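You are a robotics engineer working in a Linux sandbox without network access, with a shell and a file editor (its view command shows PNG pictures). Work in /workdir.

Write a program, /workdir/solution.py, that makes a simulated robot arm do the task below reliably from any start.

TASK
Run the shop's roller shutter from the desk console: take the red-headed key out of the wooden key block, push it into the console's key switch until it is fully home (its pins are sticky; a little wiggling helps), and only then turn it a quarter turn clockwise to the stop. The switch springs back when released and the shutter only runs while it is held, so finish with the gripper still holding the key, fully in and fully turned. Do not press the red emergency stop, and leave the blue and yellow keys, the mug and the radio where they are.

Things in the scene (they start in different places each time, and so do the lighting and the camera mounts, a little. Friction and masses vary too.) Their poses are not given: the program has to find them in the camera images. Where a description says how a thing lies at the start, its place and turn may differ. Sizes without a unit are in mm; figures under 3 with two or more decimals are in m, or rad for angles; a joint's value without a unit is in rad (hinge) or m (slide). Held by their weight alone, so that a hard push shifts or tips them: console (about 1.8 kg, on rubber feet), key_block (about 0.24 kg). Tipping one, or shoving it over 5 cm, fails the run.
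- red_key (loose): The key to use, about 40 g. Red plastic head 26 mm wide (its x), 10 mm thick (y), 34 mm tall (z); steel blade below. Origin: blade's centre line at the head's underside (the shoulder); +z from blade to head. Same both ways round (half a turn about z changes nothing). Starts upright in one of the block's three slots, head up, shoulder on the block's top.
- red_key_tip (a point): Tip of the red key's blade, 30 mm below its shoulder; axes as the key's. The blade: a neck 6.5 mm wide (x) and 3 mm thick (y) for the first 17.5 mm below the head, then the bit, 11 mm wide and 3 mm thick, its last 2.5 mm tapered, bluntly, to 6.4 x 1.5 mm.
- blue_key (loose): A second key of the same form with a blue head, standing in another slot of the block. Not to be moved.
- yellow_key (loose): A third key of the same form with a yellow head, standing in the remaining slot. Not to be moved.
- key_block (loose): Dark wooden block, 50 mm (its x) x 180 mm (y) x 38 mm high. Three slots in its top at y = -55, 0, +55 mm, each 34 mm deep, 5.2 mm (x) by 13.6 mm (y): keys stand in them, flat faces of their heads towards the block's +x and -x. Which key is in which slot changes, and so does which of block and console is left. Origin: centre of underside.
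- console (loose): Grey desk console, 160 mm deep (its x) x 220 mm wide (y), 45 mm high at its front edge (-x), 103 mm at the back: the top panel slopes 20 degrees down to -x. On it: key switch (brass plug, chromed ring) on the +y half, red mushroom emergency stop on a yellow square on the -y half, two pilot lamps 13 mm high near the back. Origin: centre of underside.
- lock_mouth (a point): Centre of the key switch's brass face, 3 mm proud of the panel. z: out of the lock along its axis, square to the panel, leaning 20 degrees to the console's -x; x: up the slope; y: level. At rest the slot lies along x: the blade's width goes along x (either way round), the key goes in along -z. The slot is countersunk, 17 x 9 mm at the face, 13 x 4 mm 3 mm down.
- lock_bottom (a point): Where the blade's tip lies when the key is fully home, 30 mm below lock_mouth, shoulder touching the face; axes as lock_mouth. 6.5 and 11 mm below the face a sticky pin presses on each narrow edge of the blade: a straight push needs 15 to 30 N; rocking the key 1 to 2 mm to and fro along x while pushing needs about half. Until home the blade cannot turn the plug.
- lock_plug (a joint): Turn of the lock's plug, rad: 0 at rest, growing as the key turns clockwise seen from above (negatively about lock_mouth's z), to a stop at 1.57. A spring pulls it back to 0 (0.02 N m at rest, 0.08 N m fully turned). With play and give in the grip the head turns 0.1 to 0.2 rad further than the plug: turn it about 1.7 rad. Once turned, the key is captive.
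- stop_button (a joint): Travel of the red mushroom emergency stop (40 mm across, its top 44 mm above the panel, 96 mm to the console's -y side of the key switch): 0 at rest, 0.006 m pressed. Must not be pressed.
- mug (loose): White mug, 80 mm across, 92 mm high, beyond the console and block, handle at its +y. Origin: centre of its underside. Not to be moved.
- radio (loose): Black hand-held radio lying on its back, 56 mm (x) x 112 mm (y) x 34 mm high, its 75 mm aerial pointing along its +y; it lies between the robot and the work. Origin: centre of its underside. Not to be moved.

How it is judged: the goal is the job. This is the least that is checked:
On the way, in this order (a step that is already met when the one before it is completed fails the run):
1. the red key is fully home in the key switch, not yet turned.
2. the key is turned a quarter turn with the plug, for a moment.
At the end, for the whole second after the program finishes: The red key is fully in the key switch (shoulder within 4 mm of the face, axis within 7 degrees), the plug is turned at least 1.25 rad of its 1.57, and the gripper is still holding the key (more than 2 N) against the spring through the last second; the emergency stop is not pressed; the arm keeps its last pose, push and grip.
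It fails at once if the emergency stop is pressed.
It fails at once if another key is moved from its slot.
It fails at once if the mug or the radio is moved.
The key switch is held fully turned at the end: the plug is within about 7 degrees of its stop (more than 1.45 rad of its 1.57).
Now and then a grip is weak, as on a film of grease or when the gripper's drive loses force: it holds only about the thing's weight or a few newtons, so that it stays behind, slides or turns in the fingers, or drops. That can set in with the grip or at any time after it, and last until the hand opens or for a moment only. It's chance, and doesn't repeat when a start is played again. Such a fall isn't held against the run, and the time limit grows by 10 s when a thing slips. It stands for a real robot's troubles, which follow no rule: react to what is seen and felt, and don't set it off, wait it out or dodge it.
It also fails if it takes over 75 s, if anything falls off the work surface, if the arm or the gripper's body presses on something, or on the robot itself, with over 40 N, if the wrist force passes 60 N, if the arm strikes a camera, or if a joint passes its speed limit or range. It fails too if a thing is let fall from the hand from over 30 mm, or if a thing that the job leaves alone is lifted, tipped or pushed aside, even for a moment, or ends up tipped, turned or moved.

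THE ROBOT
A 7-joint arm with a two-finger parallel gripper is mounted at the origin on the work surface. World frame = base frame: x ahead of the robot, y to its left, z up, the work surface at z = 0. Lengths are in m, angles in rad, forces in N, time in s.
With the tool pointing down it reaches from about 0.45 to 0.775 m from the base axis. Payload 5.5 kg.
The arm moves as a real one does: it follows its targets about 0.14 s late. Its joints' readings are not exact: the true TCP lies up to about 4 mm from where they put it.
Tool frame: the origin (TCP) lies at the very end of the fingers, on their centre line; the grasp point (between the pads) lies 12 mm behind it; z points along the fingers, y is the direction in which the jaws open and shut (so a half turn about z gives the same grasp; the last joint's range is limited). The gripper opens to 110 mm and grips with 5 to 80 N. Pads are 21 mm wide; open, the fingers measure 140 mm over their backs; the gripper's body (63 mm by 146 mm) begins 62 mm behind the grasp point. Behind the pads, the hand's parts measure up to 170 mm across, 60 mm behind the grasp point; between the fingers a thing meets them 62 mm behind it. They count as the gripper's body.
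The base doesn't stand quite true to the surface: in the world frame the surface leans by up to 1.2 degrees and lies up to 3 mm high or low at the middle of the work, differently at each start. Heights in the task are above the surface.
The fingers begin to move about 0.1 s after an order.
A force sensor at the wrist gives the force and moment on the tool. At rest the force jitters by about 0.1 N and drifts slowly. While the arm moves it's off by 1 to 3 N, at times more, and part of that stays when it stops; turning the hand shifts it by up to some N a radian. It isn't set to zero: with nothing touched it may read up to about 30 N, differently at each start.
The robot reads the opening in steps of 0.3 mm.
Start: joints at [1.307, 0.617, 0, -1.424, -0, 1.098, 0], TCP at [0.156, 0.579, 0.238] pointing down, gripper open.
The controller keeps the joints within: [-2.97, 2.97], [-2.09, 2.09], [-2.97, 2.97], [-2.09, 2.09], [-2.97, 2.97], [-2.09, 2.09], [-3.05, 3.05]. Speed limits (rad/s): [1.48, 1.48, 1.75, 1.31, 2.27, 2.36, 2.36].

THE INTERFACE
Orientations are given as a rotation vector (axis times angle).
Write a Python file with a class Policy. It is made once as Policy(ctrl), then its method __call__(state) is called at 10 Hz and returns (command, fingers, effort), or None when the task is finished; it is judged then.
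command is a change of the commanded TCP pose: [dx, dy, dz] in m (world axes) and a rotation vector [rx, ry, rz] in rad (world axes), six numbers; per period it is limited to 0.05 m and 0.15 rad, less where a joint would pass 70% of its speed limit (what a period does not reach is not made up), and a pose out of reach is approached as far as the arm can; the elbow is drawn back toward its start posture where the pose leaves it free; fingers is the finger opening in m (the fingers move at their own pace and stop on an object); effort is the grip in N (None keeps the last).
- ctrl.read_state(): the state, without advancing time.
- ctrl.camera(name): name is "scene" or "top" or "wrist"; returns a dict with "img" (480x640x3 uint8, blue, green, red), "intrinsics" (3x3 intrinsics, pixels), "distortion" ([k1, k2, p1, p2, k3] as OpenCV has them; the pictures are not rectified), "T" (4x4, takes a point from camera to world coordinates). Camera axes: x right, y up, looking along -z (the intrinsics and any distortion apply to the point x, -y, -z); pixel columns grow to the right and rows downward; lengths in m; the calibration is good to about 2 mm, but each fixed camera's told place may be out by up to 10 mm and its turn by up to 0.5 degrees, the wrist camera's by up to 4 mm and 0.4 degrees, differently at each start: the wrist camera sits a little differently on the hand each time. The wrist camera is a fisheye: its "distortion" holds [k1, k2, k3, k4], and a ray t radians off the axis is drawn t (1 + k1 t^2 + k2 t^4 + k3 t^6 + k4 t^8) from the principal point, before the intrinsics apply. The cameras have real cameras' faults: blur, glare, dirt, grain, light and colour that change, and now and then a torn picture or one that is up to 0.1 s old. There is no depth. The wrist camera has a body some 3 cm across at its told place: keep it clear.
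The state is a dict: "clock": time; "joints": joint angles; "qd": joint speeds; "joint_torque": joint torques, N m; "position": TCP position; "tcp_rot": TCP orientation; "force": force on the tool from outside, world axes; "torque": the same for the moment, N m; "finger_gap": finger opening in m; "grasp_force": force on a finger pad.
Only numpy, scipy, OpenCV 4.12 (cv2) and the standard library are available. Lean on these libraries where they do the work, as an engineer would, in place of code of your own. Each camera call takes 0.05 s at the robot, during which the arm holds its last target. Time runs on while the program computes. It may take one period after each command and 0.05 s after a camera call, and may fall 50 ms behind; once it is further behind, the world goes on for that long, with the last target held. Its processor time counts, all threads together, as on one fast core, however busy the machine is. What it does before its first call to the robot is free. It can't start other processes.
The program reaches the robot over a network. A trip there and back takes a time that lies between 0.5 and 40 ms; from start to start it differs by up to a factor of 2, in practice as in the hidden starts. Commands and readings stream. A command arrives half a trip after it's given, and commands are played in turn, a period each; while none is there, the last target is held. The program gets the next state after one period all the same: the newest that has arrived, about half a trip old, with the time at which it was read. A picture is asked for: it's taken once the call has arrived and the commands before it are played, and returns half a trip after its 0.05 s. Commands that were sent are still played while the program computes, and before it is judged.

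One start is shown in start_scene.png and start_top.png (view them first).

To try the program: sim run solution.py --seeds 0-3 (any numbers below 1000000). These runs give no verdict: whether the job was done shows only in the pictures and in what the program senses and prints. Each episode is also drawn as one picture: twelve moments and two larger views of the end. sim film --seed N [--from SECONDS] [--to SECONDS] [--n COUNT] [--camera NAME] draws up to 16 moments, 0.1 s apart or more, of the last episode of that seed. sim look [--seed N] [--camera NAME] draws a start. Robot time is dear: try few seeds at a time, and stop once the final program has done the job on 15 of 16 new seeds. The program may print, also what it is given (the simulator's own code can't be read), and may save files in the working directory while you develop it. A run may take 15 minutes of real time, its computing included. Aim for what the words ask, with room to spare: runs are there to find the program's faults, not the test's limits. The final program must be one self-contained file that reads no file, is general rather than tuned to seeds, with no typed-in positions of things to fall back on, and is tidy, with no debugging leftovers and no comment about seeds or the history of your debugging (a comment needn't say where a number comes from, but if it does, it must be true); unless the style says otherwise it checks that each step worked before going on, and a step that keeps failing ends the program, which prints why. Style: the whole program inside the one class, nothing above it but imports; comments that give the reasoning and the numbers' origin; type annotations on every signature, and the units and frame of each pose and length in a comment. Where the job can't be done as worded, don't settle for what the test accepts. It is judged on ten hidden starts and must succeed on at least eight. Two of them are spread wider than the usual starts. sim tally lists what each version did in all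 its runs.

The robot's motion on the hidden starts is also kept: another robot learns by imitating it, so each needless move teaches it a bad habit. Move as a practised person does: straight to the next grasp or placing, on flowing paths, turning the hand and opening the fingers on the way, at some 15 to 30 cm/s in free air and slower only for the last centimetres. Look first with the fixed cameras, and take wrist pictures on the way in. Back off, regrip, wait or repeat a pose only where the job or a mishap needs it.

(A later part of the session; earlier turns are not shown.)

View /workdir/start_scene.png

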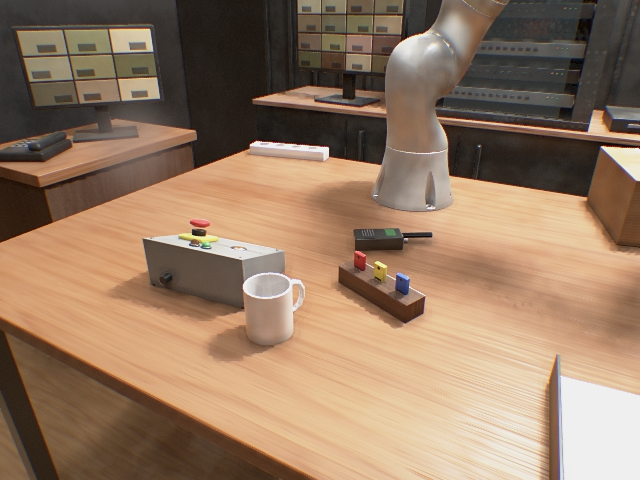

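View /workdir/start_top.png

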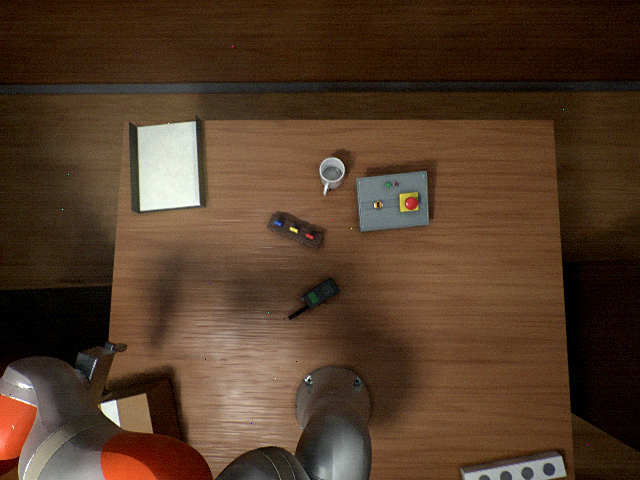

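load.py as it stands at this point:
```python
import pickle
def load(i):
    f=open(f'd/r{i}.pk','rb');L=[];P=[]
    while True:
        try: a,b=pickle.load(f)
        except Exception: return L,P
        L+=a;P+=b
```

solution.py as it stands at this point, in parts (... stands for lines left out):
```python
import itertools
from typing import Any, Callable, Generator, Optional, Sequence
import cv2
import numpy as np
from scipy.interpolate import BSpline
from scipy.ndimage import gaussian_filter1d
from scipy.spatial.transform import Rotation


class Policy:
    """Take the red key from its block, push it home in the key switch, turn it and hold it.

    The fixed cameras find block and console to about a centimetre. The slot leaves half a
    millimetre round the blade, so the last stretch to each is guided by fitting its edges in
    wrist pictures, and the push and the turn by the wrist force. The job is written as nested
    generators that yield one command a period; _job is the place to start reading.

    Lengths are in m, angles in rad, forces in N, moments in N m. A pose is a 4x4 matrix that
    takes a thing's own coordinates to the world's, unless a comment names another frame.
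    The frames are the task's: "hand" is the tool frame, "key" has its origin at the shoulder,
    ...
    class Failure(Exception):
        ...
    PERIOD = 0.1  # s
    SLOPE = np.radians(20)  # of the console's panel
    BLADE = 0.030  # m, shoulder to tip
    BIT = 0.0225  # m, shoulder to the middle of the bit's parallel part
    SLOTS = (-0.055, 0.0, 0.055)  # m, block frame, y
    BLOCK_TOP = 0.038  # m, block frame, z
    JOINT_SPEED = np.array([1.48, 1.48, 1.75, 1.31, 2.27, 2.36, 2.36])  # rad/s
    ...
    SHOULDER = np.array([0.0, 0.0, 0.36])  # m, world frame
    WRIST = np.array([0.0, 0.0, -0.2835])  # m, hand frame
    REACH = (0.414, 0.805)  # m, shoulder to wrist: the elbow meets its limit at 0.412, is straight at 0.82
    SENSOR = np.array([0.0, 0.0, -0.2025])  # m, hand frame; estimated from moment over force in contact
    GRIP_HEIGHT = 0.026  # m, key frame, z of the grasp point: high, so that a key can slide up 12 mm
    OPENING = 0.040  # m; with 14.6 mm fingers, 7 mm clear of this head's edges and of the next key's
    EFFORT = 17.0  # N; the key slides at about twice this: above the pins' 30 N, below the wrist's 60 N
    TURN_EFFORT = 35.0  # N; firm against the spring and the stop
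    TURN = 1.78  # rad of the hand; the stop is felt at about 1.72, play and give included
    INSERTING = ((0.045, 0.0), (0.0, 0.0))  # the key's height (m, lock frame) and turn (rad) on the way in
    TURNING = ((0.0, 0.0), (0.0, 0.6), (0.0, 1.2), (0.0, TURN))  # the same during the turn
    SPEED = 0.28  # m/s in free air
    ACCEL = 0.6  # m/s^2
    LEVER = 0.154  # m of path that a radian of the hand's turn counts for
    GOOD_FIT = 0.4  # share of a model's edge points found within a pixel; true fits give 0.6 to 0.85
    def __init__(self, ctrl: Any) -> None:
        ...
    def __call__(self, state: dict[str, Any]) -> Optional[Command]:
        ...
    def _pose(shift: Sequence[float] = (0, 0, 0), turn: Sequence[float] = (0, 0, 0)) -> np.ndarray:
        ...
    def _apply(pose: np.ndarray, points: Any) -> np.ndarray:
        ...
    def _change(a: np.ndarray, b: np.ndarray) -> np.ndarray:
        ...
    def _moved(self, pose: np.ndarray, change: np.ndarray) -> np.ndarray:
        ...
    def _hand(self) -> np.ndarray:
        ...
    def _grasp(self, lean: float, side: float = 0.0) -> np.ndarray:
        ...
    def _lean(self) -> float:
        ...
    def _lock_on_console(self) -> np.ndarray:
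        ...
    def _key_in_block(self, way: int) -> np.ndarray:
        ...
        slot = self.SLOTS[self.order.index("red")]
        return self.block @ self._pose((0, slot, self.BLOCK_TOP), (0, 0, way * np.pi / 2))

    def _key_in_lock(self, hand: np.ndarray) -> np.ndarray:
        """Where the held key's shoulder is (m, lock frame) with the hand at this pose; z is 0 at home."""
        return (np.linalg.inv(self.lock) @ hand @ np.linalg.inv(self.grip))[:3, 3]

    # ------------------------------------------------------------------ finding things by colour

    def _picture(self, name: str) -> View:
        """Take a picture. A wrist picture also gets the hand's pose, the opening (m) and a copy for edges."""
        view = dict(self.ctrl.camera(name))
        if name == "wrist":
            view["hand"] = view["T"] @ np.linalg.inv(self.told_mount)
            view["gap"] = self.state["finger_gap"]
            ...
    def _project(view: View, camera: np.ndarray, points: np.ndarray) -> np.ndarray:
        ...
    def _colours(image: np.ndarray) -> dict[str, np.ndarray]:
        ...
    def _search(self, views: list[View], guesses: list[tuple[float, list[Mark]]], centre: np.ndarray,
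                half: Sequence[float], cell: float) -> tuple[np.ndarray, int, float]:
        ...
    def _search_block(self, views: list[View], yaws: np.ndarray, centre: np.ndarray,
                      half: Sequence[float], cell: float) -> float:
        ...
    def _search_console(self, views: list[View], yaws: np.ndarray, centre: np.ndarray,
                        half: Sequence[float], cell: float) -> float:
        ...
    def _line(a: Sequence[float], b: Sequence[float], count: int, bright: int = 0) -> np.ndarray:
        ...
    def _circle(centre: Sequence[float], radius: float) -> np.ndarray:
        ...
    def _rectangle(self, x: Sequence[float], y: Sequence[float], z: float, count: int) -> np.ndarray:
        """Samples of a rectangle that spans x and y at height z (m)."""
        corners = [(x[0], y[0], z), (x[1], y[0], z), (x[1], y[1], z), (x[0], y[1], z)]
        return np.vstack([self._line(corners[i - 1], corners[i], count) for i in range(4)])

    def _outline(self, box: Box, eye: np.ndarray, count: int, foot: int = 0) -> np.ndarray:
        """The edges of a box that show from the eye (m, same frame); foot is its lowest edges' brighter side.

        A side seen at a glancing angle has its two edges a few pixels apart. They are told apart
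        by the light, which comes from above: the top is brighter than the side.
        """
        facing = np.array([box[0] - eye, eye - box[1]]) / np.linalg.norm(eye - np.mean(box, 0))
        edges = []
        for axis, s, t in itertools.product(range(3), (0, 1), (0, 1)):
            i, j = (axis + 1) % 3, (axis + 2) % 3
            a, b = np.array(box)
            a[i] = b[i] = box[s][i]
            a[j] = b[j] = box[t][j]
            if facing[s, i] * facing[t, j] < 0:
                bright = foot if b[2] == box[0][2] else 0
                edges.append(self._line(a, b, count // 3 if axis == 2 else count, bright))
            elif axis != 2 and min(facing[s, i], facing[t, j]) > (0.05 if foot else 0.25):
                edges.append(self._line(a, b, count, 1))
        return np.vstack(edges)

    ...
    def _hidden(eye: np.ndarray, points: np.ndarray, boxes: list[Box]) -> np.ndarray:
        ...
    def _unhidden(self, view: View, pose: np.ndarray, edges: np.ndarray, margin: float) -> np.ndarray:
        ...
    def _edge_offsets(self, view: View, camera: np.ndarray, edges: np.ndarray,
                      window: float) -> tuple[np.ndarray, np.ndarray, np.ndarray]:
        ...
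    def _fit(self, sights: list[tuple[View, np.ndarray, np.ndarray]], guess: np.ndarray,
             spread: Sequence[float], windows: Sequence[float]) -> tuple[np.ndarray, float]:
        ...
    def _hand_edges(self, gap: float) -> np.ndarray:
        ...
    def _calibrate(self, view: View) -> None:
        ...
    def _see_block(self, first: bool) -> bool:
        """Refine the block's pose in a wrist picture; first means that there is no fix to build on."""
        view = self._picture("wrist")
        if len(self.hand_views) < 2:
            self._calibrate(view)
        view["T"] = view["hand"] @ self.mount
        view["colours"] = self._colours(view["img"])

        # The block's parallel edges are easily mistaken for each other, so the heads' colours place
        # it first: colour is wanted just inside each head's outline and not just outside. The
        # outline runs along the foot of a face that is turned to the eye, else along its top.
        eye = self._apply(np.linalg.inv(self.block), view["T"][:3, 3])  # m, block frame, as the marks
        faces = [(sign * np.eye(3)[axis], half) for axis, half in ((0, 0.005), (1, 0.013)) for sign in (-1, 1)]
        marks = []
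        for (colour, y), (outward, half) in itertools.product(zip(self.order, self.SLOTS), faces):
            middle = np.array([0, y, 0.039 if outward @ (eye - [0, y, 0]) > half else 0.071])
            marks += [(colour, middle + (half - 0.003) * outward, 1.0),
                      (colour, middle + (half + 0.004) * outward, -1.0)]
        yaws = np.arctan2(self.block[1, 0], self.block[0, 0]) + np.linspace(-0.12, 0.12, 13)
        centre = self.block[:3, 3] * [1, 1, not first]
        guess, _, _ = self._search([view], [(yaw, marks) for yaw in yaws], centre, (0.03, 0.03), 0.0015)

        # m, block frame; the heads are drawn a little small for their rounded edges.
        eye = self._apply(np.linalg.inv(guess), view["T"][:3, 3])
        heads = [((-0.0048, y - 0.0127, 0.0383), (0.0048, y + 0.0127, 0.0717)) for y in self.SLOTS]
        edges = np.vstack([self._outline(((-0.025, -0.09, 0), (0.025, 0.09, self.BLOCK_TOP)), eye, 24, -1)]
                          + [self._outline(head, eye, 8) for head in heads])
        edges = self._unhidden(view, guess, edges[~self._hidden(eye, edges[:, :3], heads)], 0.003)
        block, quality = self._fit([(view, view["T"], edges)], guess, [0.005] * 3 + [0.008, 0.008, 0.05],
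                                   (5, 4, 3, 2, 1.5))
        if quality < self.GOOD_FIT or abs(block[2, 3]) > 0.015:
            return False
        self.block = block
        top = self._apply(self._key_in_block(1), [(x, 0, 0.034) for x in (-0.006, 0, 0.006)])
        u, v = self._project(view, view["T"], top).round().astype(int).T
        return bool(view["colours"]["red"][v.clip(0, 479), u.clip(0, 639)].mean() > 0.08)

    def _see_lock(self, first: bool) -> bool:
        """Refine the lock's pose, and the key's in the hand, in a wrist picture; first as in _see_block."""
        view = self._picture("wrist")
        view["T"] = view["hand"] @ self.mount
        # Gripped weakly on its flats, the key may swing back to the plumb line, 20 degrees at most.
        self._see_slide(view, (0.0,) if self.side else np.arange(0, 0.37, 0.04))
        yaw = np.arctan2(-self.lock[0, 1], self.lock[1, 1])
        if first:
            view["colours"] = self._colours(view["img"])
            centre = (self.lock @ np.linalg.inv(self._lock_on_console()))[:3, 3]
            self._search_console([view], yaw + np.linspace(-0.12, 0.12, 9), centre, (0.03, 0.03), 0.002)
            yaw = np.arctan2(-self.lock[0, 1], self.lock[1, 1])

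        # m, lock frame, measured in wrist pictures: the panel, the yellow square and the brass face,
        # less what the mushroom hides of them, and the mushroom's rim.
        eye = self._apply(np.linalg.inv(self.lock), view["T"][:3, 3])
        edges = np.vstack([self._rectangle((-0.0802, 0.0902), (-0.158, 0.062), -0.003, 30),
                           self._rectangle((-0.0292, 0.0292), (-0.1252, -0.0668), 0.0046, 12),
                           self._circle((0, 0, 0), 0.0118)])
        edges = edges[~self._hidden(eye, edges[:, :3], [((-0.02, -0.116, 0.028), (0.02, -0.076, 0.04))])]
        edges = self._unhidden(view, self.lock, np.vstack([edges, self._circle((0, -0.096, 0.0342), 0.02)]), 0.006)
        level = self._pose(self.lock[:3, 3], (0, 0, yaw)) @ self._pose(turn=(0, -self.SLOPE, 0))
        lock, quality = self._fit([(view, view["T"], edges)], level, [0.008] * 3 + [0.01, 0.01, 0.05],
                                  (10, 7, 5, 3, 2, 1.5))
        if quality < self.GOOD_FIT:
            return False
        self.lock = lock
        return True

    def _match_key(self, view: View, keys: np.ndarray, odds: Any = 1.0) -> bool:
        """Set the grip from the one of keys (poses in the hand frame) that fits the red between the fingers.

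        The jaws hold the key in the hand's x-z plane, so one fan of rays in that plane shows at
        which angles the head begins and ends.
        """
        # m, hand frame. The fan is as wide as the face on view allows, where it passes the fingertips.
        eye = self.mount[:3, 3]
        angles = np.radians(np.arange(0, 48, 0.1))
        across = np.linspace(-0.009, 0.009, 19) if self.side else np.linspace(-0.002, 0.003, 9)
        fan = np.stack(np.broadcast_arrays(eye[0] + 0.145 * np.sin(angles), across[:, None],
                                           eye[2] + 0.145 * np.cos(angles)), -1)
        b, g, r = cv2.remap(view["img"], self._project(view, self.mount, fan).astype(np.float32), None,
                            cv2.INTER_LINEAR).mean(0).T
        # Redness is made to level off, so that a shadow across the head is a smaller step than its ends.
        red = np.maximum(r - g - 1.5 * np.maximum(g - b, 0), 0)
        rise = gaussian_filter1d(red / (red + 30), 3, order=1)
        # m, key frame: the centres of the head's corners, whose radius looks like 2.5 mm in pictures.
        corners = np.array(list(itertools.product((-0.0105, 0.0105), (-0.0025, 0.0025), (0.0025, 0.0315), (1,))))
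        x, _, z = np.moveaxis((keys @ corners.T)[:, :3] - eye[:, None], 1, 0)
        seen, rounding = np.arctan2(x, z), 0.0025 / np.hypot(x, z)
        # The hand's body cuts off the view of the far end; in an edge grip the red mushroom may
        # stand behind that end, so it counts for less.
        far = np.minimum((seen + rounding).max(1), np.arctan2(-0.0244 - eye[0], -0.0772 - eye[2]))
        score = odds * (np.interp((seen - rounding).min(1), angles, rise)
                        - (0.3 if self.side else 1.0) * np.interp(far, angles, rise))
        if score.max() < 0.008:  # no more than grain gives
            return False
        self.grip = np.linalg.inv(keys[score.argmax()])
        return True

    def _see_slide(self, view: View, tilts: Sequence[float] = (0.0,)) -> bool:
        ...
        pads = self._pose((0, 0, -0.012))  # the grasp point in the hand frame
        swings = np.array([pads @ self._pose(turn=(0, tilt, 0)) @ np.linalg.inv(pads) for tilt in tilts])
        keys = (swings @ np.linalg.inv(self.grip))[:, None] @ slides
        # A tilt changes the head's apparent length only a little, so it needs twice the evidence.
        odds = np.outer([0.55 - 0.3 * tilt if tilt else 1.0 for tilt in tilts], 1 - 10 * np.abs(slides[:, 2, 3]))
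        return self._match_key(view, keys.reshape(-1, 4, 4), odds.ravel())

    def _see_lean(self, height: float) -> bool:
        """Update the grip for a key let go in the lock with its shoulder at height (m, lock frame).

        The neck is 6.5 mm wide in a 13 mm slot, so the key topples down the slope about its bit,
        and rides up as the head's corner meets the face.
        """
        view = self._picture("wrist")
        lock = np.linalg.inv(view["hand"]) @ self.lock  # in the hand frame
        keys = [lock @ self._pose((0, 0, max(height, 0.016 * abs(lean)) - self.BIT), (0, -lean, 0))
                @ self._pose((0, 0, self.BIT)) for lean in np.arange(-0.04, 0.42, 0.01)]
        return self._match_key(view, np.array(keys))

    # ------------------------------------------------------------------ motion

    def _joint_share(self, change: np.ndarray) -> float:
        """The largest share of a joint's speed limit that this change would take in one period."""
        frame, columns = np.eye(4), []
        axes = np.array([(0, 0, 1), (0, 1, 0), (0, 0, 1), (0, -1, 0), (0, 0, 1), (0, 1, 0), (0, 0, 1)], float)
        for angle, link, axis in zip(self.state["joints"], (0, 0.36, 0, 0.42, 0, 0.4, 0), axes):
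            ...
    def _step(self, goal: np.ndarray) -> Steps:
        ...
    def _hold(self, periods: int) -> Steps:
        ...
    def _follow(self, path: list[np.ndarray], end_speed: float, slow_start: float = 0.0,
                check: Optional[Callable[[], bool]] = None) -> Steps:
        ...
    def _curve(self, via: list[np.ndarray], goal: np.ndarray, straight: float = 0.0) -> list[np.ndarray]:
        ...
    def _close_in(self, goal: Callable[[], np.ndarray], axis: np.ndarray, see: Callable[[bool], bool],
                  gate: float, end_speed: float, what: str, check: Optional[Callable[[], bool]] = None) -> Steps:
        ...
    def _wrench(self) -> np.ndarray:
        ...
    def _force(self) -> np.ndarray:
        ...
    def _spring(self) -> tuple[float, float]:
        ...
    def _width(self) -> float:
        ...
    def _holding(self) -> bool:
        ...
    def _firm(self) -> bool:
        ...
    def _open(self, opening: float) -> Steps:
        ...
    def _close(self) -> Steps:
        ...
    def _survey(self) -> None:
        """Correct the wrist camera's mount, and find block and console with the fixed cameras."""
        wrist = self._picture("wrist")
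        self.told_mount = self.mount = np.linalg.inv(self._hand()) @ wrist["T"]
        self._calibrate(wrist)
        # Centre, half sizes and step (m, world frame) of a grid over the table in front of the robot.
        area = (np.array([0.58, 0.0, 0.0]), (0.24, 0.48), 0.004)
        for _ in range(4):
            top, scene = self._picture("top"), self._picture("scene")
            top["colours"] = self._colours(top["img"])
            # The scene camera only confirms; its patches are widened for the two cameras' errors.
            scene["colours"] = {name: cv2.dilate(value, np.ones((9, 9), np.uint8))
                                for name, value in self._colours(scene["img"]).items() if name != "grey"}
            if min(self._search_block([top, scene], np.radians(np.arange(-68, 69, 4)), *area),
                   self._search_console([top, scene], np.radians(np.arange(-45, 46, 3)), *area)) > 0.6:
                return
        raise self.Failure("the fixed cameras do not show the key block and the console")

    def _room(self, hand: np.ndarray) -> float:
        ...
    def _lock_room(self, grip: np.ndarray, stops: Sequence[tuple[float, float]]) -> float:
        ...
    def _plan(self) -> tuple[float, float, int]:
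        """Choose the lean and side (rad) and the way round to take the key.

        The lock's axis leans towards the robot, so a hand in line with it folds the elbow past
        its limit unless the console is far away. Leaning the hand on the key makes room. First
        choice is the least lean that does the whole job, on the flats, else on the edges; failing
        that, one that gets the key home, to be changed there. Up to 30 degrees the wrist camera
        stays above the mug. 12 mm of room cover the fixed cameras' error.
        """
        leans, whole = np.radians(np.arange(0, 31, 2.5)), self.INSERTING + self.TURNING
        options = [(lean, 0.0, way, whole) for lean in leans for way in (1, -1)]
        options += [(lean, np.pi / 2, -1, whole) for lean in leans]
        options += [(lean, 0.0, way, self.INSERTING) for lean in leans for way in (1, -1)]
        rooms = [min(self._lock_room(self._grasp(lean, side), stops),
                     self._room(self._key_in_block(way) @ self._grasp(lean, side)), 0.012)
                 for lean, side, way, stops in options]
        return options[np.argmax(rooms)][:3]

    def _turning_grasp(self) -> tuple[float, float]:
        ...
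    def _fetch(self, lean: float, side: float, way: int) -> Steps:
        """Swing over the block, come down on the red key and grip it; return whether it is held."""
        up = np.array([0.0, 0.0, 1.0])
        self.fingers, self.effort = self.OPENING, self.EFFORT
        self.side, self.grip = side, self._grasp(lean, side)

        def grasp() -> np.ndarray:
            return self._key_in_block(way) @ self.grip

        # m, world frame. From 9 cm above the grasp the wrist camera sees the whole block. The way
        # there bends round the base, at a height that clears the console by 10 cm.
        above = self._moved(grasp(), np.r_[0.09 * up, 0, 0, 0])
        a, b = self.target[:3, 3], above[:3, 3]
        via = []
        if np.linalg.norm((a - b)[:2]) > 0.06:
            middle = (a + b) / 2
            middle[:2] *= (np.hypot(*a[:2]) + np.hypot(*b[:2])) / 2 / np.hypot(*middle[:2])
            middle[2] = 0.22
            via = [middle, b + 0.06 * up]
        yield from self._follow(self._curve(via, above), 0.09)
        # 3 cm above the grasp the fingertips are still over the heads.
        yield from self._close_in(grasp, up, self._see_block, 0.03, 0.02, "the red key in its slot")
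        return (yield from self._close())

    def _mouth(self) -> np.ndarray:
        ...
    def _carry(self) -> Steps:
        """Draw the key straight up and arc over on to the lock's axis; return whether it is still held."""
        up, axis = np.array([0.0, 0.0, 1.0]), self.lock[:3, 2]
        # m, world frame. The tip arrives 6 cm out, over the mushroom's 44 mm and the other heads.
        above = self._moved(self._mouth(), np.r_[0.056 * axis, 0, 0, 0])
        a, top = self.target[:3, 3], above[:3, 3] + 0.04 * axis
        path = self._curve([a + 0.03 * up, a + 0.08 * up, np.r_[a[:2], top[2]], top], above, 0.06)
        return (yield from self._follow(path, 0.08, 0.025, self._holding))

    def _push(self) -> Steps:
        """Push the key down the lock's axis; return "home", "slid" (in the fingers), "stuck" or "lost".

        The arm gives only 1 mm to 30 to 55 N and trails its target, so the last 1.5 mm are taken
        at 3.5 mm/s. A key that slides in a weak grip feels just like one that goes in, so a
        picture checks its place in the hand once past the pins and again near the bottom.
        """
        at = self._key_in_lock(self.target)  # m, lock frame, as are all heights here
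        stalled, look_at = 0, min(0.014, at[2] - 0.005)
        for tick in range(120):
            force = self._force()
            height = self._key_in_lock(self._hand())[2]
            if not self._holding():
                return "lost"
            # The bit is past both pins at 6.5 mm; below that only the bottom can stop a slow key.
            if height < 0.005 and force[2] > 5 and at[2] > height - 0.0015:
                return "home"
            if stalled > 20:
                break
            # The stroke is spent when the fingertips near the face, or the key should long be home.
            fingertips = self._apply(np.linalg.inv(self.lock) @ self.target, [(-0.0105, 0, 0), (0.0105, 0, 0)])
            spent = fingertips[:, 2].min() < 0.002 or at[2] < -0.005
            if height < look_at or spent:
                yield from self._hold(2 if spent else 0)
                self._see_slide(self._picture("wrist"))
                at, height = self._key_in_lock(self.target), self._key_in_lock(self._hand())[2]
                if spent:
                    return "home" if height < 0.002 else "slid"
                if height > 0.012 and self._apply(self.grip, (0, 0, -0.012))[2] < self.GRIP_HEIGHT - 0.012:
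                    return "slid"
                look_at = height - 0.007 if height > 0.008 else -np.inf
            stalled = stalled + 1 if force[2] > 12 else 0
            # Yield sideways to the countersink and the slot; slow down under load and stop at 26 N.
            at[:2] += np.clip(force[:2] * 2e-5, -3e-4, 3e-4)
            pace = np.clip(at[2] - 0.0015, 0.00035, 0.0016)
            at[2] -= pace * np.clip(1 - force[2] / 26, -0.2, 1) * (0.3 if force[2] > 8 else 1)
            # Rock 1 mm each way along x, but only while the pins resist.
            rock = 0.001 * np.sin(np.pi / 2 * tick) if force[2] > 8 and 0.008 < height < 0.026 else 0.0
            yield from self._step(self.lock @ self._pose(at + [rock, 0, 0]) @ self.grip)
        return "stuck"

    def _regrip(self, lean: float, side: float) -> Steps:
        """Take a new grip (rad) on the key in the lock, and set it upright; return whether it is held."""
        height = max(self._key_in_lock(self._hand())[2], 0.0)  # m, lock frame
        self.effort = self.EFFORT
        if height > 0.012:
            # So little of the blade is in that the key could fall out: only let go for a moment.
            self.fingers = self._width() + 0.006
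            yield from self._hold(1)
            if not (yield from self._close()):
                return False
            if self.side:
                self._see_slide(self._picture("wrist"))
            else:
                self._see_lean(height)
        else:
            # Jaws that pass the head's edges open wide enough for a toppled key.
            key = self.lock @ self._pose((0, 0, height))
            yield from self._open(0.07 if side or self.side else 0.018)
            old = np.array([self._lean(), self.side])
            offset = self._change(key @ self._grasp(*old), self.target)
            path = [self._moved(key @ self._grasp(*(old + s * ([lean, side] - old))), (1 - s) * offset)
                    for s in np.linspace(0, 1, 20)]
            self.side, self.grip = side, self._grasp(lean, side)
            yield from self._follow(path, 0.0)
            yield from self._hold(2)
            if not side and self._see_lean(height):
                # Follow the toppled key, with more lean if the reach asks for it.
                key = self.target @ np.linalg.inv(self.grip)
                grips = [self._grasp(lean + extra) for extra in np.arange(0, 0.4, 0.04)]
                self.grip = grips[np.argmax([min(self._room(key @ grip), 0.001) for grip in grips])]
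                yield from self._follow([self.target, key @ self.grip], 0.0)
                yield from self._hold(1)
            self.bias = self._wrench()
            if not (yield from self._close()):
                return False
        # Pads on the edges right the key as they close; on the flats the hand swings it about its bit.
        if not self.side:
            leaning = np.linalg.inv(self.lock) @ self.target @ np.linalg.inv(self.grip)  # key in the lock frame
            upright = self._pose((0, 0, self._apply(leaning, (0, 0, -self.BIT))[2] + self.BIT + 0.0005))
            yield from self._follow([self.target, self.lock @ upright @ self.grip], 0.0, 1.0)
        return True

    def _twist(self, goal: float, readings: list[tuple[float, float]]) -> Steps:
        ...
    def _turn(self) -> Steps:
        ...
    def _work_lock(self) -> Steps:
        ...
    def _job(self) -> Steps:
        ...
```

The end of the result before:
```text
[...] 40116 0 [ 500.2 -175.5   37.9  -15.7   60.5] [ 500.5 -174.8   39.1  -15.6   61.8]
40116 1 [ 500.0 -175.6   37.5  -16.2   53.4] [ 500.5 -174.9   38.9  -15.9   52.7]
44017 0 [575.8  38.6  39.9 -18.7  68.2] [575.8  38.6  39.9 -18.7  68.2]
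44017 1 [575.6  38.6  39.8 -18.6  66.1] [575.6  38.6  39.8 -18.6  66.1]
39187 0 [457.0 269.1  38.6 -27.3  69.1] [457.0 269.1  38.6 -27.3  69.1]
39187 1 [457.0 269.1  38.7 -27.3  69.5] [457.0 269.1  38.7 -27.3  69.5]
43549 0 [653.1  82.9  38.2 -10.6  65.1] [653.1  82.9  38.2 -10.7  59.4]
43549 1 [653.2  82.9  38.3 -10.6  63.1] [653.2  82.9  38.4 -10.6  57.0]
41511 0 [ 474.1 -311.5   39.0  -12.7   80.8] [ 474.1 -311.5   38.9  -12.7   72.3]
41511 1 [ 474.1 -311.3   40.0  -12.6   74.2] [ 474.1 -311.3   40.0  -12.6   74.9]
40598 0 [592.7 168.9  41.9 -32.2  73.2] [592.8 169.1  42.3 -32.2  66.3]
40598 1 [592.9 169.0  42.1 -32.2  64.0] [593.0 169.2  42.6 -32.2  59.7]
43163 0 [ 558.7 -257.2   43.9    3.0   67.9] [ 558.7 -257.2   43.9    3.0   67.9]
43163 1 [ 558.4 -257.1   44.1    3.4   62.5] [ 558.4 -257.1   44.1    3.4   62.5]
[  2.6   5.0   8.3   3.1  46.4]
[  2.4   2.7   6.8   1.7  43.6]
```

```bash
cd /workdir && cat > ts.py <<'EOF'
import glob,numpy as np,cv2,sys,os
from load import load
from solution import Policy as B
np.set_printoptions(precision=1,suppress=True,linewidth=220,floatmode='fixed',sign=' ')
rng=np.random.default_rng(0)
class P(B):
    GOOD_FIT=0.0
    def __init__(s): s.hand_views=[0,0];cv2.setNumThreads(1)
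    def _picture(s,n):
        v=dict(s.p)
        if s.bad:
            im=cv2.GaussianBlur(v['img'].astype(np.float32),(0,0),0.7);im=im*min(1,60/im[100:380,200:450].mean())+[33,30,32]
            v['img']=(im+cv2.GaussianBlur(rng.normal(0,4,im.shape),(0,0),.7)).clip(0,255).astype(np.uint8)
        v["smooth"] = cv2.GaussianBlur(np.sqrt(v["img"].astype(np.float32) + 8), (0, 0), 0.8);return v
    def _fit(s,*a):
        r=super()._fit(*a);s.q=r[1];return r
for f in sorted(glob.glob('d/r*.pk'),key=lambda f:-os.path.getmtime(f))[:26]:
    try: log,pics=load(f[3:-3])
    except Exception: continue
    W=[p for p in pics if p['name']=='wrist' and .035<p['gap']<.05 and p.get('fits')][:2]
    L=[p for p in pics if p['name']=='wrist' and p['gap']<.03 and p.get('fits')][:2]
    if len(L)<2 or f[3:-3]=='39943': continue
    O=[]
    for bad in (0,1):
        s=P();s.bad=bad;s.block=W[0]['block'].copy();s.lock=L[0]['lock'].copy();s.grip=L[0]['grip'].copy();s.side=(L[0]['gap']>.02)*np.pi/2;s.mount=L[0]['mount'];s.order=L[0]['order']
        for k,p in enumerate(W): s.p=p;ok=s._see_block(k==0)
        o=[*s._key_in_block(1)[:3,3]*1e3,s.q*100*(1 if ok else -1)]
        for k,p in enumerate(L): s.p=p;ok=s._see_lock(k==0)
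        O.append(o+[*s.lock[:3,3]*1e3,s.q*100,*s._apply(s.grip,(0,0,-.012))[::2]*1e3])
    O=np.array(O);d=O[1]-O[0];print(f[3:-3],'block',d[:3],O[:,3],'lock',d[4:7],O[:,7],'grip',O[0,8:],O[1,8:])
EOF
python3 ts.py
```

```text
39837 block [ 0.2 -0.3 -0.2] [ 68.2  50.2] lock [-0.1 -0.1  0.1] [ 76.6  59.7] grip [  0.0  25.2] [  0.0  25.2]
42610 block [ 0.1  0.1  0.2] [ 52.7  40.7] lock [-0.0 -0.0  0.0] [ 81.3  63.5] grip [  0.0  24.7] [  0.0  24.2]
41512 block [ 0.0 -0.1 -0.2] [ 73.2  63.0] lock [-0.1 -0.1 -0.0] [ 72.4  57.4] grip [  0.0  25.0] [  0.0  25.0]
42682 block [ 0.1 -0.0  0.1] [ 52.3  33.6] lock [ 0.0 -0.1 -0.1] [ 75.4  52.4] grip [  0.0  26.2] [  0.0  27.0]
38638 block [ 0.2  0.1  0.3] [ 62.1  43.9] lock [ 0.0 -0.1 -0.2] [ 77.1  51.3] grip [  0.0  26.8] [  0.0  26.5]
37915 block [-0.0 -0.0 -0.0] [ 77.5  56.0] lock [-0.1  0.1 -0.3] [ 81.3  54.4] grip [-0.0 25.5] [-0.0 25.8]
41129 block [-0.1  0.0 -0.0] [ 67.4  56.0] lock [ 0.0 -0.0 -0.0] [ 73.4  63.1] grip [  0.0  24.2] [  0.0  25.5]
38599 block [-0.1  0.0  0.0] [ 63.2  52.8] lock [-0.1 -0.1  0.1] [ 74.0  65.2] grip [-0.0 24.7] [-0.0 25.0]
37201 block [ 0.0 -0.0 -0.0] [ 67.4  54.7] lock [ 0.0 -0.0  0.0] [ 70.4  57.4] grip [  0.0  26.2] [  0.0  26.5]
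41026 block [ 0.0  0.1  0.0] [ 70.4  55.9] lock [ 0.0 -0.0 -0.1] [ 73.8  64.7] grip [-0.0 27.0] [  0.0  27.0]
40400 block [ 0.1  0.1 -0.1] [ 66.9  53.1] lock [-0.2 -0.0 -0.0] [ 74.3  63.6] grip [-0.0 25.2] [  0.0  25.8]
45023 block [-0.1 -0.1 -0.8] [ 57.4  45.8] lock [ 0.1  0.0  0.3] [ 70.7  59.7] grip [  0.0  25.5] [  0.0  25.5]
39814 block [-0.0 -0.0 -0.2] [ 60.7  50.0] lock [-0.2 -0.2  0.1] [ 77.1  68.6] grip [  0.0  24.0] [  0.0  24.0]
41321 block [-0.3 -0.1 -0.4] [ 55.1  41.1] lock [-0.1 -0.1 -0.0] [ 52.4  42.0] grip [  0.0  24.7] [  0.0  24.8]
41902 block [-0.2  0.5  0.4] [ 69.0  53.9] lock [ 0.1 -0.2  0.2] [ 70.2  52.2] grip [  0.0  26.7] [  0.0  26.5]
38933 block [-0.0 -0.1 -0.0] [ 71.0  51.4] lock [-0.1 -0.1  0.1] [ 75.7  56.9] grip [  0.0  25.8] [  0.0  25.8]
42912 block [-0.2 -0.2 -0.5] [ 71.0  53.7] lock [ 0.1  0.1 -0.0] [ 74.3  53.5] grip [  0.0  27.0] [  0.0  27.2]
40116 block [-0.2 -0.1 -0.1] [ 52.7  39.5] lock [ 0.0  0.0 -0.1] [ 82.6  69.0] grip [  0.0  25.2] [  0.0  25.5]
44017 block [ 0.1 -0.0  0.1] [ 66.1  51.5] lock [-0.0 -0.0  0.0] [ 81.9  63.9] grip [  0.0  24.8] [  0.0  24.7]
39187 block [-0.3 -0.0 -0.2] [ 69.5  59.3] lock [-0.1 -0.1 -0.0] [ 78.9  68.3] grip [  0.0  26.5] [  0.0  26.5]
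43549 block [ 0.0 -0.0 -0.0] [ 57.0  42.9] lock [ 0.0  0.0  0.1] [ 76.8  55.2] grip [  0.0  26.0] [  0.0  25.5]
41511 block [-0.1  0.0 -0.1] [ 74.9  56.2] lock [-0.0 -0.0  0.1] [ 82.0  62.5] grip [  0.0  24.2] [  0.0  24.2]
40598 block [-0.1 -0.0 -0.1] [ 59.7  46.5] lock [-0.0 -0.0  0.1] [ 82.4  73.1] grip [  0.0  20.7] [  0.0  20.5]
43163 block [ 0.1  0.0 -0.2] [ 62.5  48.7] lock [-0.2 -0.0 -0.0] [ 77.8  58.0] grip [  0.0  18.8] [  0.0  18.0]
```

```bash
cd /workdir && sed -i 's/GOOD_FIT = 0.4  # .*/GOOD_FIT = 0.3  # share of the edge samples found within a pixel; clear pictures give 0.5 to 0.85/; s/area = (np.array(\[0.58, 0.0, 0.0\]), (0.24, 0.48), 0.004)/area = (np.array([0.56, 0.0, 0.0]), (0.28, 0.52), 0.004)/' solution.py && cat > tv.py <<'EOF'
import glob,numpy as np,cv2,os,time
from load import load
from solution import Policy as B
np.set_printoptions(precision=0,suppress=True,linewidth=220,sign=' ')
class P(B):
    def __init__(s): s.hand_views=[];cv2.setNumThreads(1);s.sc=[]
    def _hand(s): return np.eye(4)
    def _calibrate(s,v): pass
    def _picture(s,n): return dict(next(p for p in s.pics if p['name']==n))
    def _search(s,*a):
        r=super()._search(*a);s.sc.append(r[2]);return r
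for f in sorted(glob.glob('d/r*.pk'),key=lambda f:-os.path.getmtime(f)):
    try: log,pics=load(f[3:-3])
    except Exception: continue
    s=P();s.pics=pics;t=time.process_time();s._survey();t=time.process_time()-t
    yaw=lambda T:np.degrees(np.arctan2(-T[0,1],T[1,1]));b=pics[-1]['block'];l=log[-1]['lock']
    print(f[3:-3],'%.2f %.2f t %.2f'%(*s.sc,t),np.r_[b[:2,3]*1e3,yaw(b)],np.r_[(s.block-b)[:2,3]*1e3,yaw(s.block)-yaw(b)],np.r_[l[:2,3]*1e3,yaw(l)],np.r_[(s.lock-l)[:2,3]*1e3,yaw(s.lock)-yaw(l)],s.order==pics[-1]['order'])
EOF
python3 tv.py
```

```text
39837 2.42 2.07 t 0.77 [ 510. -205.  -40.] [-6. -3.  0.] [ 452.  331.    4.] [-8. -7. -1.] True
42610 2.07 2.04 t 0.72 [ 431. -259.  -31.] [ 5.  3. -1.] [604. 141.  -8.] [ 2. -1. -1.] True
41512 2.10 1.95 t 0.64 [ 375. -317.  -16.] [-3.  5. -0.] [549.  81.  -4.] [-8. -1.  1.] True
42682 2.25 1.66 t 0.89 [597. -92.   6.] [-9.  4. -2.] [ 474.  228.    8.] [-5.  4. -2.] True
37594 2.12 2.01 t 0.72 [ 455. -298.    7.] [-3. 18.  1.] [627. 172. -15.] [ 0.  0.  0.] True
38638 1.84 1.66 t 0.73 [659.  91. -37.] [ 5.  1.  1.] [ 555. -160.   -6.] [11. -4. -3.] True
37915 2.20 2.07 t 0.68 [642. 122. -12.] [-10.  10.  -0.] [ 454. -201.    0.] [-4. 13. -0.] True
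41129 1.82 2.18 t 0.62 [ 631.  210.    8.] [ 5. 10. -0.] [510. -34. -15.] [  9.  10.   0.] True
39943 2.39 2.33 t 0.69 [ 628. -152.  -21.] [-0. -4.  1.] [495. 230. -13.] [ 4. -3. -2.] True
38599 2.07 1.41 t 0.56 [ 593.  217.   36.] [-5. -5.  0.] [ 437. -125.    1.] [ 1. -7. -1.] True
37201 2.45 2.50 t 0.69 [613. 129.  -0.] [-1. -1.  0.] [460. -10.  -9.] [-2. -2.  0.] True
41026 2.05 2.28 t 0.60 [ 463. -232.  -14.] [-3. -8.  2.] [ 445.  225.   10.] [ 2. -2. -1.] True
40400 2.45 2.29 t 0.72 [ 603.  236.   31.] [-7. -4.  1.] [ 498. -188.    6.] [-9. -1.  0.] True
45023 1.90 2.01 t 0.68 [ 554. -166.  -31.] [10.  6. -1.] [505. 262. -14.] [10.  9. -1.] True
39814 2.29 2.01 t 0.72 [ 544. -163.   10.] [-12.   7.  -2.] [526. 225.  -5.] [-13.   7.   2.] True
41321 1.98 1.65 t 0.52 [ 643.  147.    3.] [ 1.  1. -3.] [ 656. -225.  -14.] [ 3.  9. -1.] True
41902 2.42 2.11 t 0.74 [ 682.  124.   15.] [-2.  8.  1.] [445. -58.  13.] [-0.  8. -1.] True
38933 1.93 1.82 t 0.70 [ 637.   82.   27.] [-5. -2.  1.] [ 567. -220.   -5.] [-10.  -7.   2.] True
42912 2.31 2.28 t 0.57 [ 475. -261.  -26.] [ 1.  9. -2.] [521. 171. -15.] [ 4.  1. -3.] True
40116 1.00 1.10 t 0.52 [ 485. -229.  -16.] [-5.  5.  0.] [473. 316. -16.] [-11.  -0.   1.] True
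44017 2.29 2.13 t 0.78 [593.  90. -19.] [11. 14. -1.] [ 456. -195.   -8.] [10.  7. -1.] True
39187 2.46 2.19 t 0.70 [457. 269. -27.] [-1.  7. -1.] [ 627. -255.  -11.] [-6. 11.  2.] True
43549 1.97 1.87 t 0.65 [653.  83. -11.] [ 7.  9. -1.] [ 445.   14.   10.] [10.  4. -1.] True
41511 2.16 2.31 t 0.64 [ 474. -312.  -13.] [-2. 12.  1.] [532. 170. -12.] [-4.  3. -0.] True
40598 2.46 2.16 t 0.66 [563. 122. -32.] [ 1.  2.  0.] [ 568. -197.   -7.] [-2.  1. -2.] True
43163 1.76 2.00 t 0.63 [ 558. -257.    3.] [-6.  5. -3.] [592. 263. -14.] [-5.  1. -1.] True
41286 2.18 2.01 t 0.71 [ 559. -165.   16.] [ 1. -7.  0.] [507. 303.  -4.] [-3. -3.  1.] True
40461 2.29 2.21 t 0.57 [464. 183. -17.] [-0. -3.  1.] [546. -94.   3.] [ 2. -7. -0.] True
39663 2.24 2.26 t 0.61 [ 621. -131.  -16.] [ 3. -1.  0.] [556. 227. -14.] [ 7.  1. -1.] True
40562 2.39 1.87 t 0.57 [ 561. -192.    5.] [ 3. -0. -1.] [594. 160. -16.] [ 8. -0. -2.] True
41968 2.19 2.05 t 0.67 [ 627.  232.   16.] [-7.  8. -0.] [ 520. -209.   16.] [-8. 13.  2.] True
```

```bash
cd /workdir && cat > tm.py <<'EOF'
import numpy as np
from solution import Policy as P
s=P.__new__(P);s.order=('red','blue','yellow');s.block=s._pose((.6,.25,0))
for yaw in(-15,0,15):
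  print('yaw',yaw,'  lock y:',*['%6.2f'%y for y in np.arange(-.2,.21,.05)])
  for x in np.arange(.40,.481,.01):
    o=''
    for y in np.arange(-.2,.21,.05):
        s.lock=s._pose((x,y,.075),(0,0,np.radians(yaw)))@s._pose(turn=(0,-s.SLOPE,0))
        l,s.side,w=s._plan();g=s._grasp(l,s.side)
        if s._lock_room(g,s.INSERTING)<0: c='noins'
        elif s._lock_room(g,s.TURNING)>0: c='FE'[int(s.side>0)]+'%d'%round(np.degrees(l))
        else:
            try: a,b=s._turning_grasp();c='r'+'FE'[int(b>0)]+'%d'%round(np.degrees(a))
            except P.Failure: c='XX'
        o+=c.rjust(7)
    print('   x %.2f       '%x,o)
EOF
python3 tm.py
```

```text
yaw -15   lock y:  -0.20  -0.15  -0.10  -0.05  -0.00   0.05   0.10   0.15   0.20
   x 0.40           rF40   rE55   rE53   rE48   rE42   rE35   rE28    E28    E20
   x 0.41           rF38   rF50   rE50   rE45   rE40   rE32    E30    E25    E18
   x 0.42           rF35   rF50   rE48   rE42   rE38   rE30    E28    E20    E15
   x 0.43           rF32   rF48   rE42   rE40   rE35   rE28    E25    E18    E12
   x 0.44           rF30   rE42   rE40   rE38   rE30    E30    E22    E15     E7
   x 0.45            F30   rE40   rE38   rE32   rE28    E28    E20    E12     E5
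   x 0.46            F28   rE35   rE32   rE30   rE25    E25    E18    E10     E2
   x 0.47            F22   rE30   rE30   rE28    E28    E22    E15     E7     F0
   x 0.48            F15   rE25   rE25    E30    E25    E20    E12     E5     F0
yaw 0   lock y:  -0.20  -0.15  -0.10  -0.05  -0.00   0.05   0.10   0.15   0.20
   x 0.40            F28   rF38   rF48     XX   rE55   rE48   rE40   rE30    E25
   x 0.41            F25   rF35   rF45     XX   rE55   rE45   rE38   rE28    E22
   x 0.42            F22   rF32   rF42   rF50   rE53   rE42   rE35   rE25    E22
   x 0.43            F20   rF30   rF40   rF50   rE50   rE40   rE32    E30    E20
   x 0.44            F18    F30   rF38   rF48   rE45   rE38   rE30    E28    E18
   x 0.45            F15    F25   rF35   rF45   rE42   rE35   rE28    E25    E15
   x 0.46            F10    F22   rF32   rF42   rE40   rE32    E30    E22    E12
   x 0.47             F5    F20    F30   rF40   rE38   rE30    E28    E18     E7
   x 0.48             F2    F15    F28   rF35   rE32   rE25    E25    E15     E5
yaw 15   lock y:  -0.20  -0.15  -0.10  -0.05  -0.00   0.05   0.10   0.15   0.20
   x 0.40            F20    F25    F30   rF40   rF50     XX   rE55   rE42   rE32
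   x 0.41            F18    F22    F28   rF38   rF48     XX   rE53   rE42   rE30
   x 0.42            F15    F20    F30   rF35   rF45   rF50   rE50   rE40   rE28
   x 0.43            F12    F18    F28   rF32   rF42   rF48   rE48   rE38   rE25
   x 0.44            F10    F15    F25   rF30   rF38   rF45   rE45   rE35    E30
   x 0.45             F7    F12    F22    F30   rF35   rF42   rE42   rE32    E28
   x 0.46             F5    F10    F20    F28   rF32   rF40   rE40   rE28    E25
   x 0.47             F0     F7    F15    F25    F30   rF35   rE38   rE25    E20
   x 0.48             F0     F5    F12    F20    F28   rF32   rE32    E30    E18
```

```bash
cd /workdir && python3 - <<'EOF'
s=open('solution.py').read()
def rep(a,b):
    global s
    assert s.count(a)==1,(s.count(a),a)
    s=s.replace(a,b)
rep("The slot leaves half a\n    millimetre round the blade, so","The slot leaves half a\n    millimetre beside the blade, so")
rep("there bends round the base, at a height that clears the console by 10 cm.","there bends round the base, well above the console's 12 cm.")
rep("The tip arrives 6 cm out, over the mushroom's 44 mm and the other heads.","The tip arrives 6 cm out from the face, above the mushroom's 44 mm.")
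rep("# no more than grain gives","# too faint to be the head")
rep("Up to 30 degrees the wrist camera\n        stays above the mug.","Up to 30 degrees the hand's body\n        stays above the mug.")
rep('''        A side seen at a glancing angle has its two edges a few pixels apart. They are told apart
        by the light, which comes from above: the top is brighter than the side.
''','''        The light comes from above, so the top is brighter than the sides. A side seen at a glancing
        angle has its two edges a few pixels apart; both are used only if foot tells them apart.
''')
rep("        # m, block frame; the heads are drawn a little small for their rounded edges.\n","        # m, block frame. The heads are drawn a little small for their rounded edges. The table is\n        # brighter than the block's sides.\n")
rep('''    # ------------------------------------------------------------------ finding things by colour
''','''    def _toppled(self, height: float, lean: float) -> np.ndarray:
        """The pose of a key that stood at height (m, lock frame) and now leans (rad) down the slope.

        The neck is 6.5 mm wide in a 13 mm slot, so the key tips about its bit, or about the foot
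        of the countersink while the bit is not yet in. It rides up as the head's corner meets the face.
        """
        height = max(height, 0.016 * abs(lean))
        pivot = max(self.BIT, height + 0.004)  # m below the shoulder
        return self.lock @ self._pose((0, 0, height - pivot), (0, -lean, 0)) @ self._pose((0, 0, pivot))

    # ------------------------------------------------------------------ finding things by colour
''')
a=s.index("    def _see_lean(");b=s.index("    # ------------------------------------------------------------------ motion")
s=s[:a]+'''    def _see_lean(self, height: float, least: float = 0.0) -> bool:
        """Update the grip for a key let go at height (m, lock frame) that leans by least (rad) or more."""
        view = self._picture("wrist")
        keys = [self._toppled(height, lean) for lean in np.arange(least - 0.04, 0.42, 0.01)]
        return self._match_key(view, np.linalg.inv(view["hand"]) @ np.array(keys))

'''+s[b:]
rep('''        The arm gives only 1 mm to 30 to 55 N and trails its target, so the last 1.5 mm are taken
        at 3.5 mm/s. A key that slides in a weak grip feels just like one that goes in, so a
        picture checks its place in the hand once past the pins and again near the bottom.''','''        The arm is stiff (30 to 55 N/mm, measured) and trails its target, so the last 1.5 mm are
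        taken at 3.5 mm/s. A key that slides in a weak grip feels just like one that goes in, so a
        picture checks its place in the hand once past the pins and again near the bottom.''')
rep("        stalled, look_at = 0, min(0.014, at[2] - 0.005)\n","        stalled, look_at, first_grip = 0, min(0.014, at[2] - 0.005), self.grip\n")
rep('''            # The stroke is spent when the fingertips near the face, or the key should long be home.
''','''            # The stroke is spent when the fingertips near the face, when the key should long be home,
            # or when it stays on the pins and slides up through the fingers.
''')
rep('''            spent = fingertips[:, 2].min() < 0.002 or at[2] < -0.005
''','''            spent = (fingertips[:, 2].min() < 0.002 or at[2] < -0.005
                     or (height > 0.012 and first_grip[2, 3] - self.grip[2, 3] > 0.011))
''')
rep('''                if height > 0.012 and self._apply(self.grip, (0, 0, -0.012))[2] < self.GRIP_HEIGHT - 0.012:
                    return "slid"
                look_at = height - 0.007 if height > 0.008 else -np.inf
''','''                look_at = height - (0.003 if height > 0.02 else 0.007) if height > 0.008 else -np.inf
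''')
rep('''            # So little of the blade is in that the key could fall out: only let go for a moment.
''','''            # So little of the blade is in that the key could fall out: only let go for a moment. If
            # neither the slot nor the jaws would catch it, first stand it nearly plumb.
            plumb = -0.3 if height > 0.018 and not self.side else 0.0
            if plumb:
                yield from self._follow([self.target, self._toppled(height, plumb) @ self.grip], 0.0, 1.0)
                yield from self._hold(2)
''')
rep('''                self._see_lean(height)
        else:''','''                self._see_lean(height, 1.5 * plumb)
        else:''')
a=s.index("        # Pads on the edges right the key as they close");b=s.index("        return True\n\n    def _twist")
s=s[:a]+'''        # Pads on the edges right the key as they close; on the flats the hand swings it upright.
        if not self.side:
            leaning = np.linalg.inv(self.lock) @ self.target @ np.linalg.inv(self.grip)  # key in the lock frame
            height = self._apply(leaning, (0, 0, -self.BIT))[2] + self.BIT + 0.0005
            yield from self._follow([self.target, self._toppled(height, 0.0) @ self.grip], 0.0, 1.0)
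'''+s[b:]
open('solution.py','w').write(s)
EOF
cat > inj2.py <<'EOF'

# fault: key taken 10 mm low, and the first push reports a slide with the tip on the first pins
_Dev = Policy
class Policy(_Dev):
    a=True
    def _fetch(s,*a):
        s.GRIP_HEIGHT=0.0175
        r = yield from super()._fetch(*a); s.GRIP_HEIGHT=0.026; return r
    def _push(s):
        g = super()._push()
        if not s.a: return (yield from g)
        s.a=False
        for c in g:
            yield c
            if s._key_in_lock(s.target)[2] < 0.024:
                yield from s._hold(3); s._tell('forced','slid'); return 'slid'
EOF
cat solution.py devtail.py inj2.py > dev2.py;  sim run dev2.py --seeds 27,24 | grep -v drawn; ./go 28
```

```text
seed 27: ran (16.88 s, 0.1 s of it while the program computed)
  peaks (forces smoothed over 0.04 s; joint_speed as a share of its limit): {'wrist_N': 32.65, 'joint_speed': 0.51}
  printed:
    id 38638
    plan 0.0 0 1 [0.664 0.092] [ 0.566 -0.164]
    9.3 forced slid [-0.236  0.007 23.19 ] [ 0.    0.   18.25] lean 0.0 [-3.637 -0.355  3.141] g 17.0
    11.4 regrip True [ 0.108  0.071 23.079] [-2.223  0.016 18.201] lean -2.9 [-2.73  -0.082  1.094] g 17.0
    13.2 push home [ 0.371 -0.06   2.675] [-2.223  0.016 18.201] lean -2.9 [-1.298  1.7   32.986] g 17.0
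    15.6 turn 1.78 rise 0.090 True [-0.7   -0.481  3.286] [-2.223  0.016 18.201] lean -2.9 [-3.263 -0.547  5.157] g 35.0
seed 24: ran (16.9 s, 0.08 s of it while the program computed)
  peaks (forces smoothed over 0.04 s; joint_speed as a share of its limit): {'wrist_N': 32.12, 'joint_speed': 0.5}
  printed:
    id 37915
    plan 17.5 0 1 [0.632 0.132] [ 0.45  -0.188]
    9.4 forced slid [-0.207  0.04  23.013] [-0.   0.  18.5] lean 17.5 [-1.816  0.27   4.712] g 17.0
    11.5 regrip True [ 0.553 -0.01  22.875] [-3.638 -0.02  18.343] lean 12.9 [-1.833 -0.696  0.658] g 17.0
    13.2 push home [ 0.377 -0.361  3.505] [-3.638 -0.02  17.843] lean 12.9 [ 4.27   2.013 31.605] g 17.0
    15.6 turn 1.78 rise 0.104 True [-0.376 -1.08   3.437] [-3.638 -0.02  17.843] lean 12.9 [-2.507 -0.62   2.598] g 35.0
2 run
seed 28: ran (16.32 s, 0.05 s of it while the program computed)
  peaks (forces smoothed over 0.04 s; joint_speed as a share of its limit): {'wrist_N': 14.4, 'joint_speed': 0.62}
  printed:
    id 37594
    plan 0.0 0 1 [ 0.452 -0.28 ] [0.627 0.172]
    12.6 push home [ 0.028 -0.01  -0.222] [ 0.    0.   25.75] lean 0.0 [-0.316 -0.429  5.236] g 17.0
    15.0 turn 1.78 rise 0.091 True [-0.372 -0.019 -0.11 ] [ 0.    0.   25.75] lean 0.0 [-1.668  0.857  3.158] g 35.0
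1 run
```

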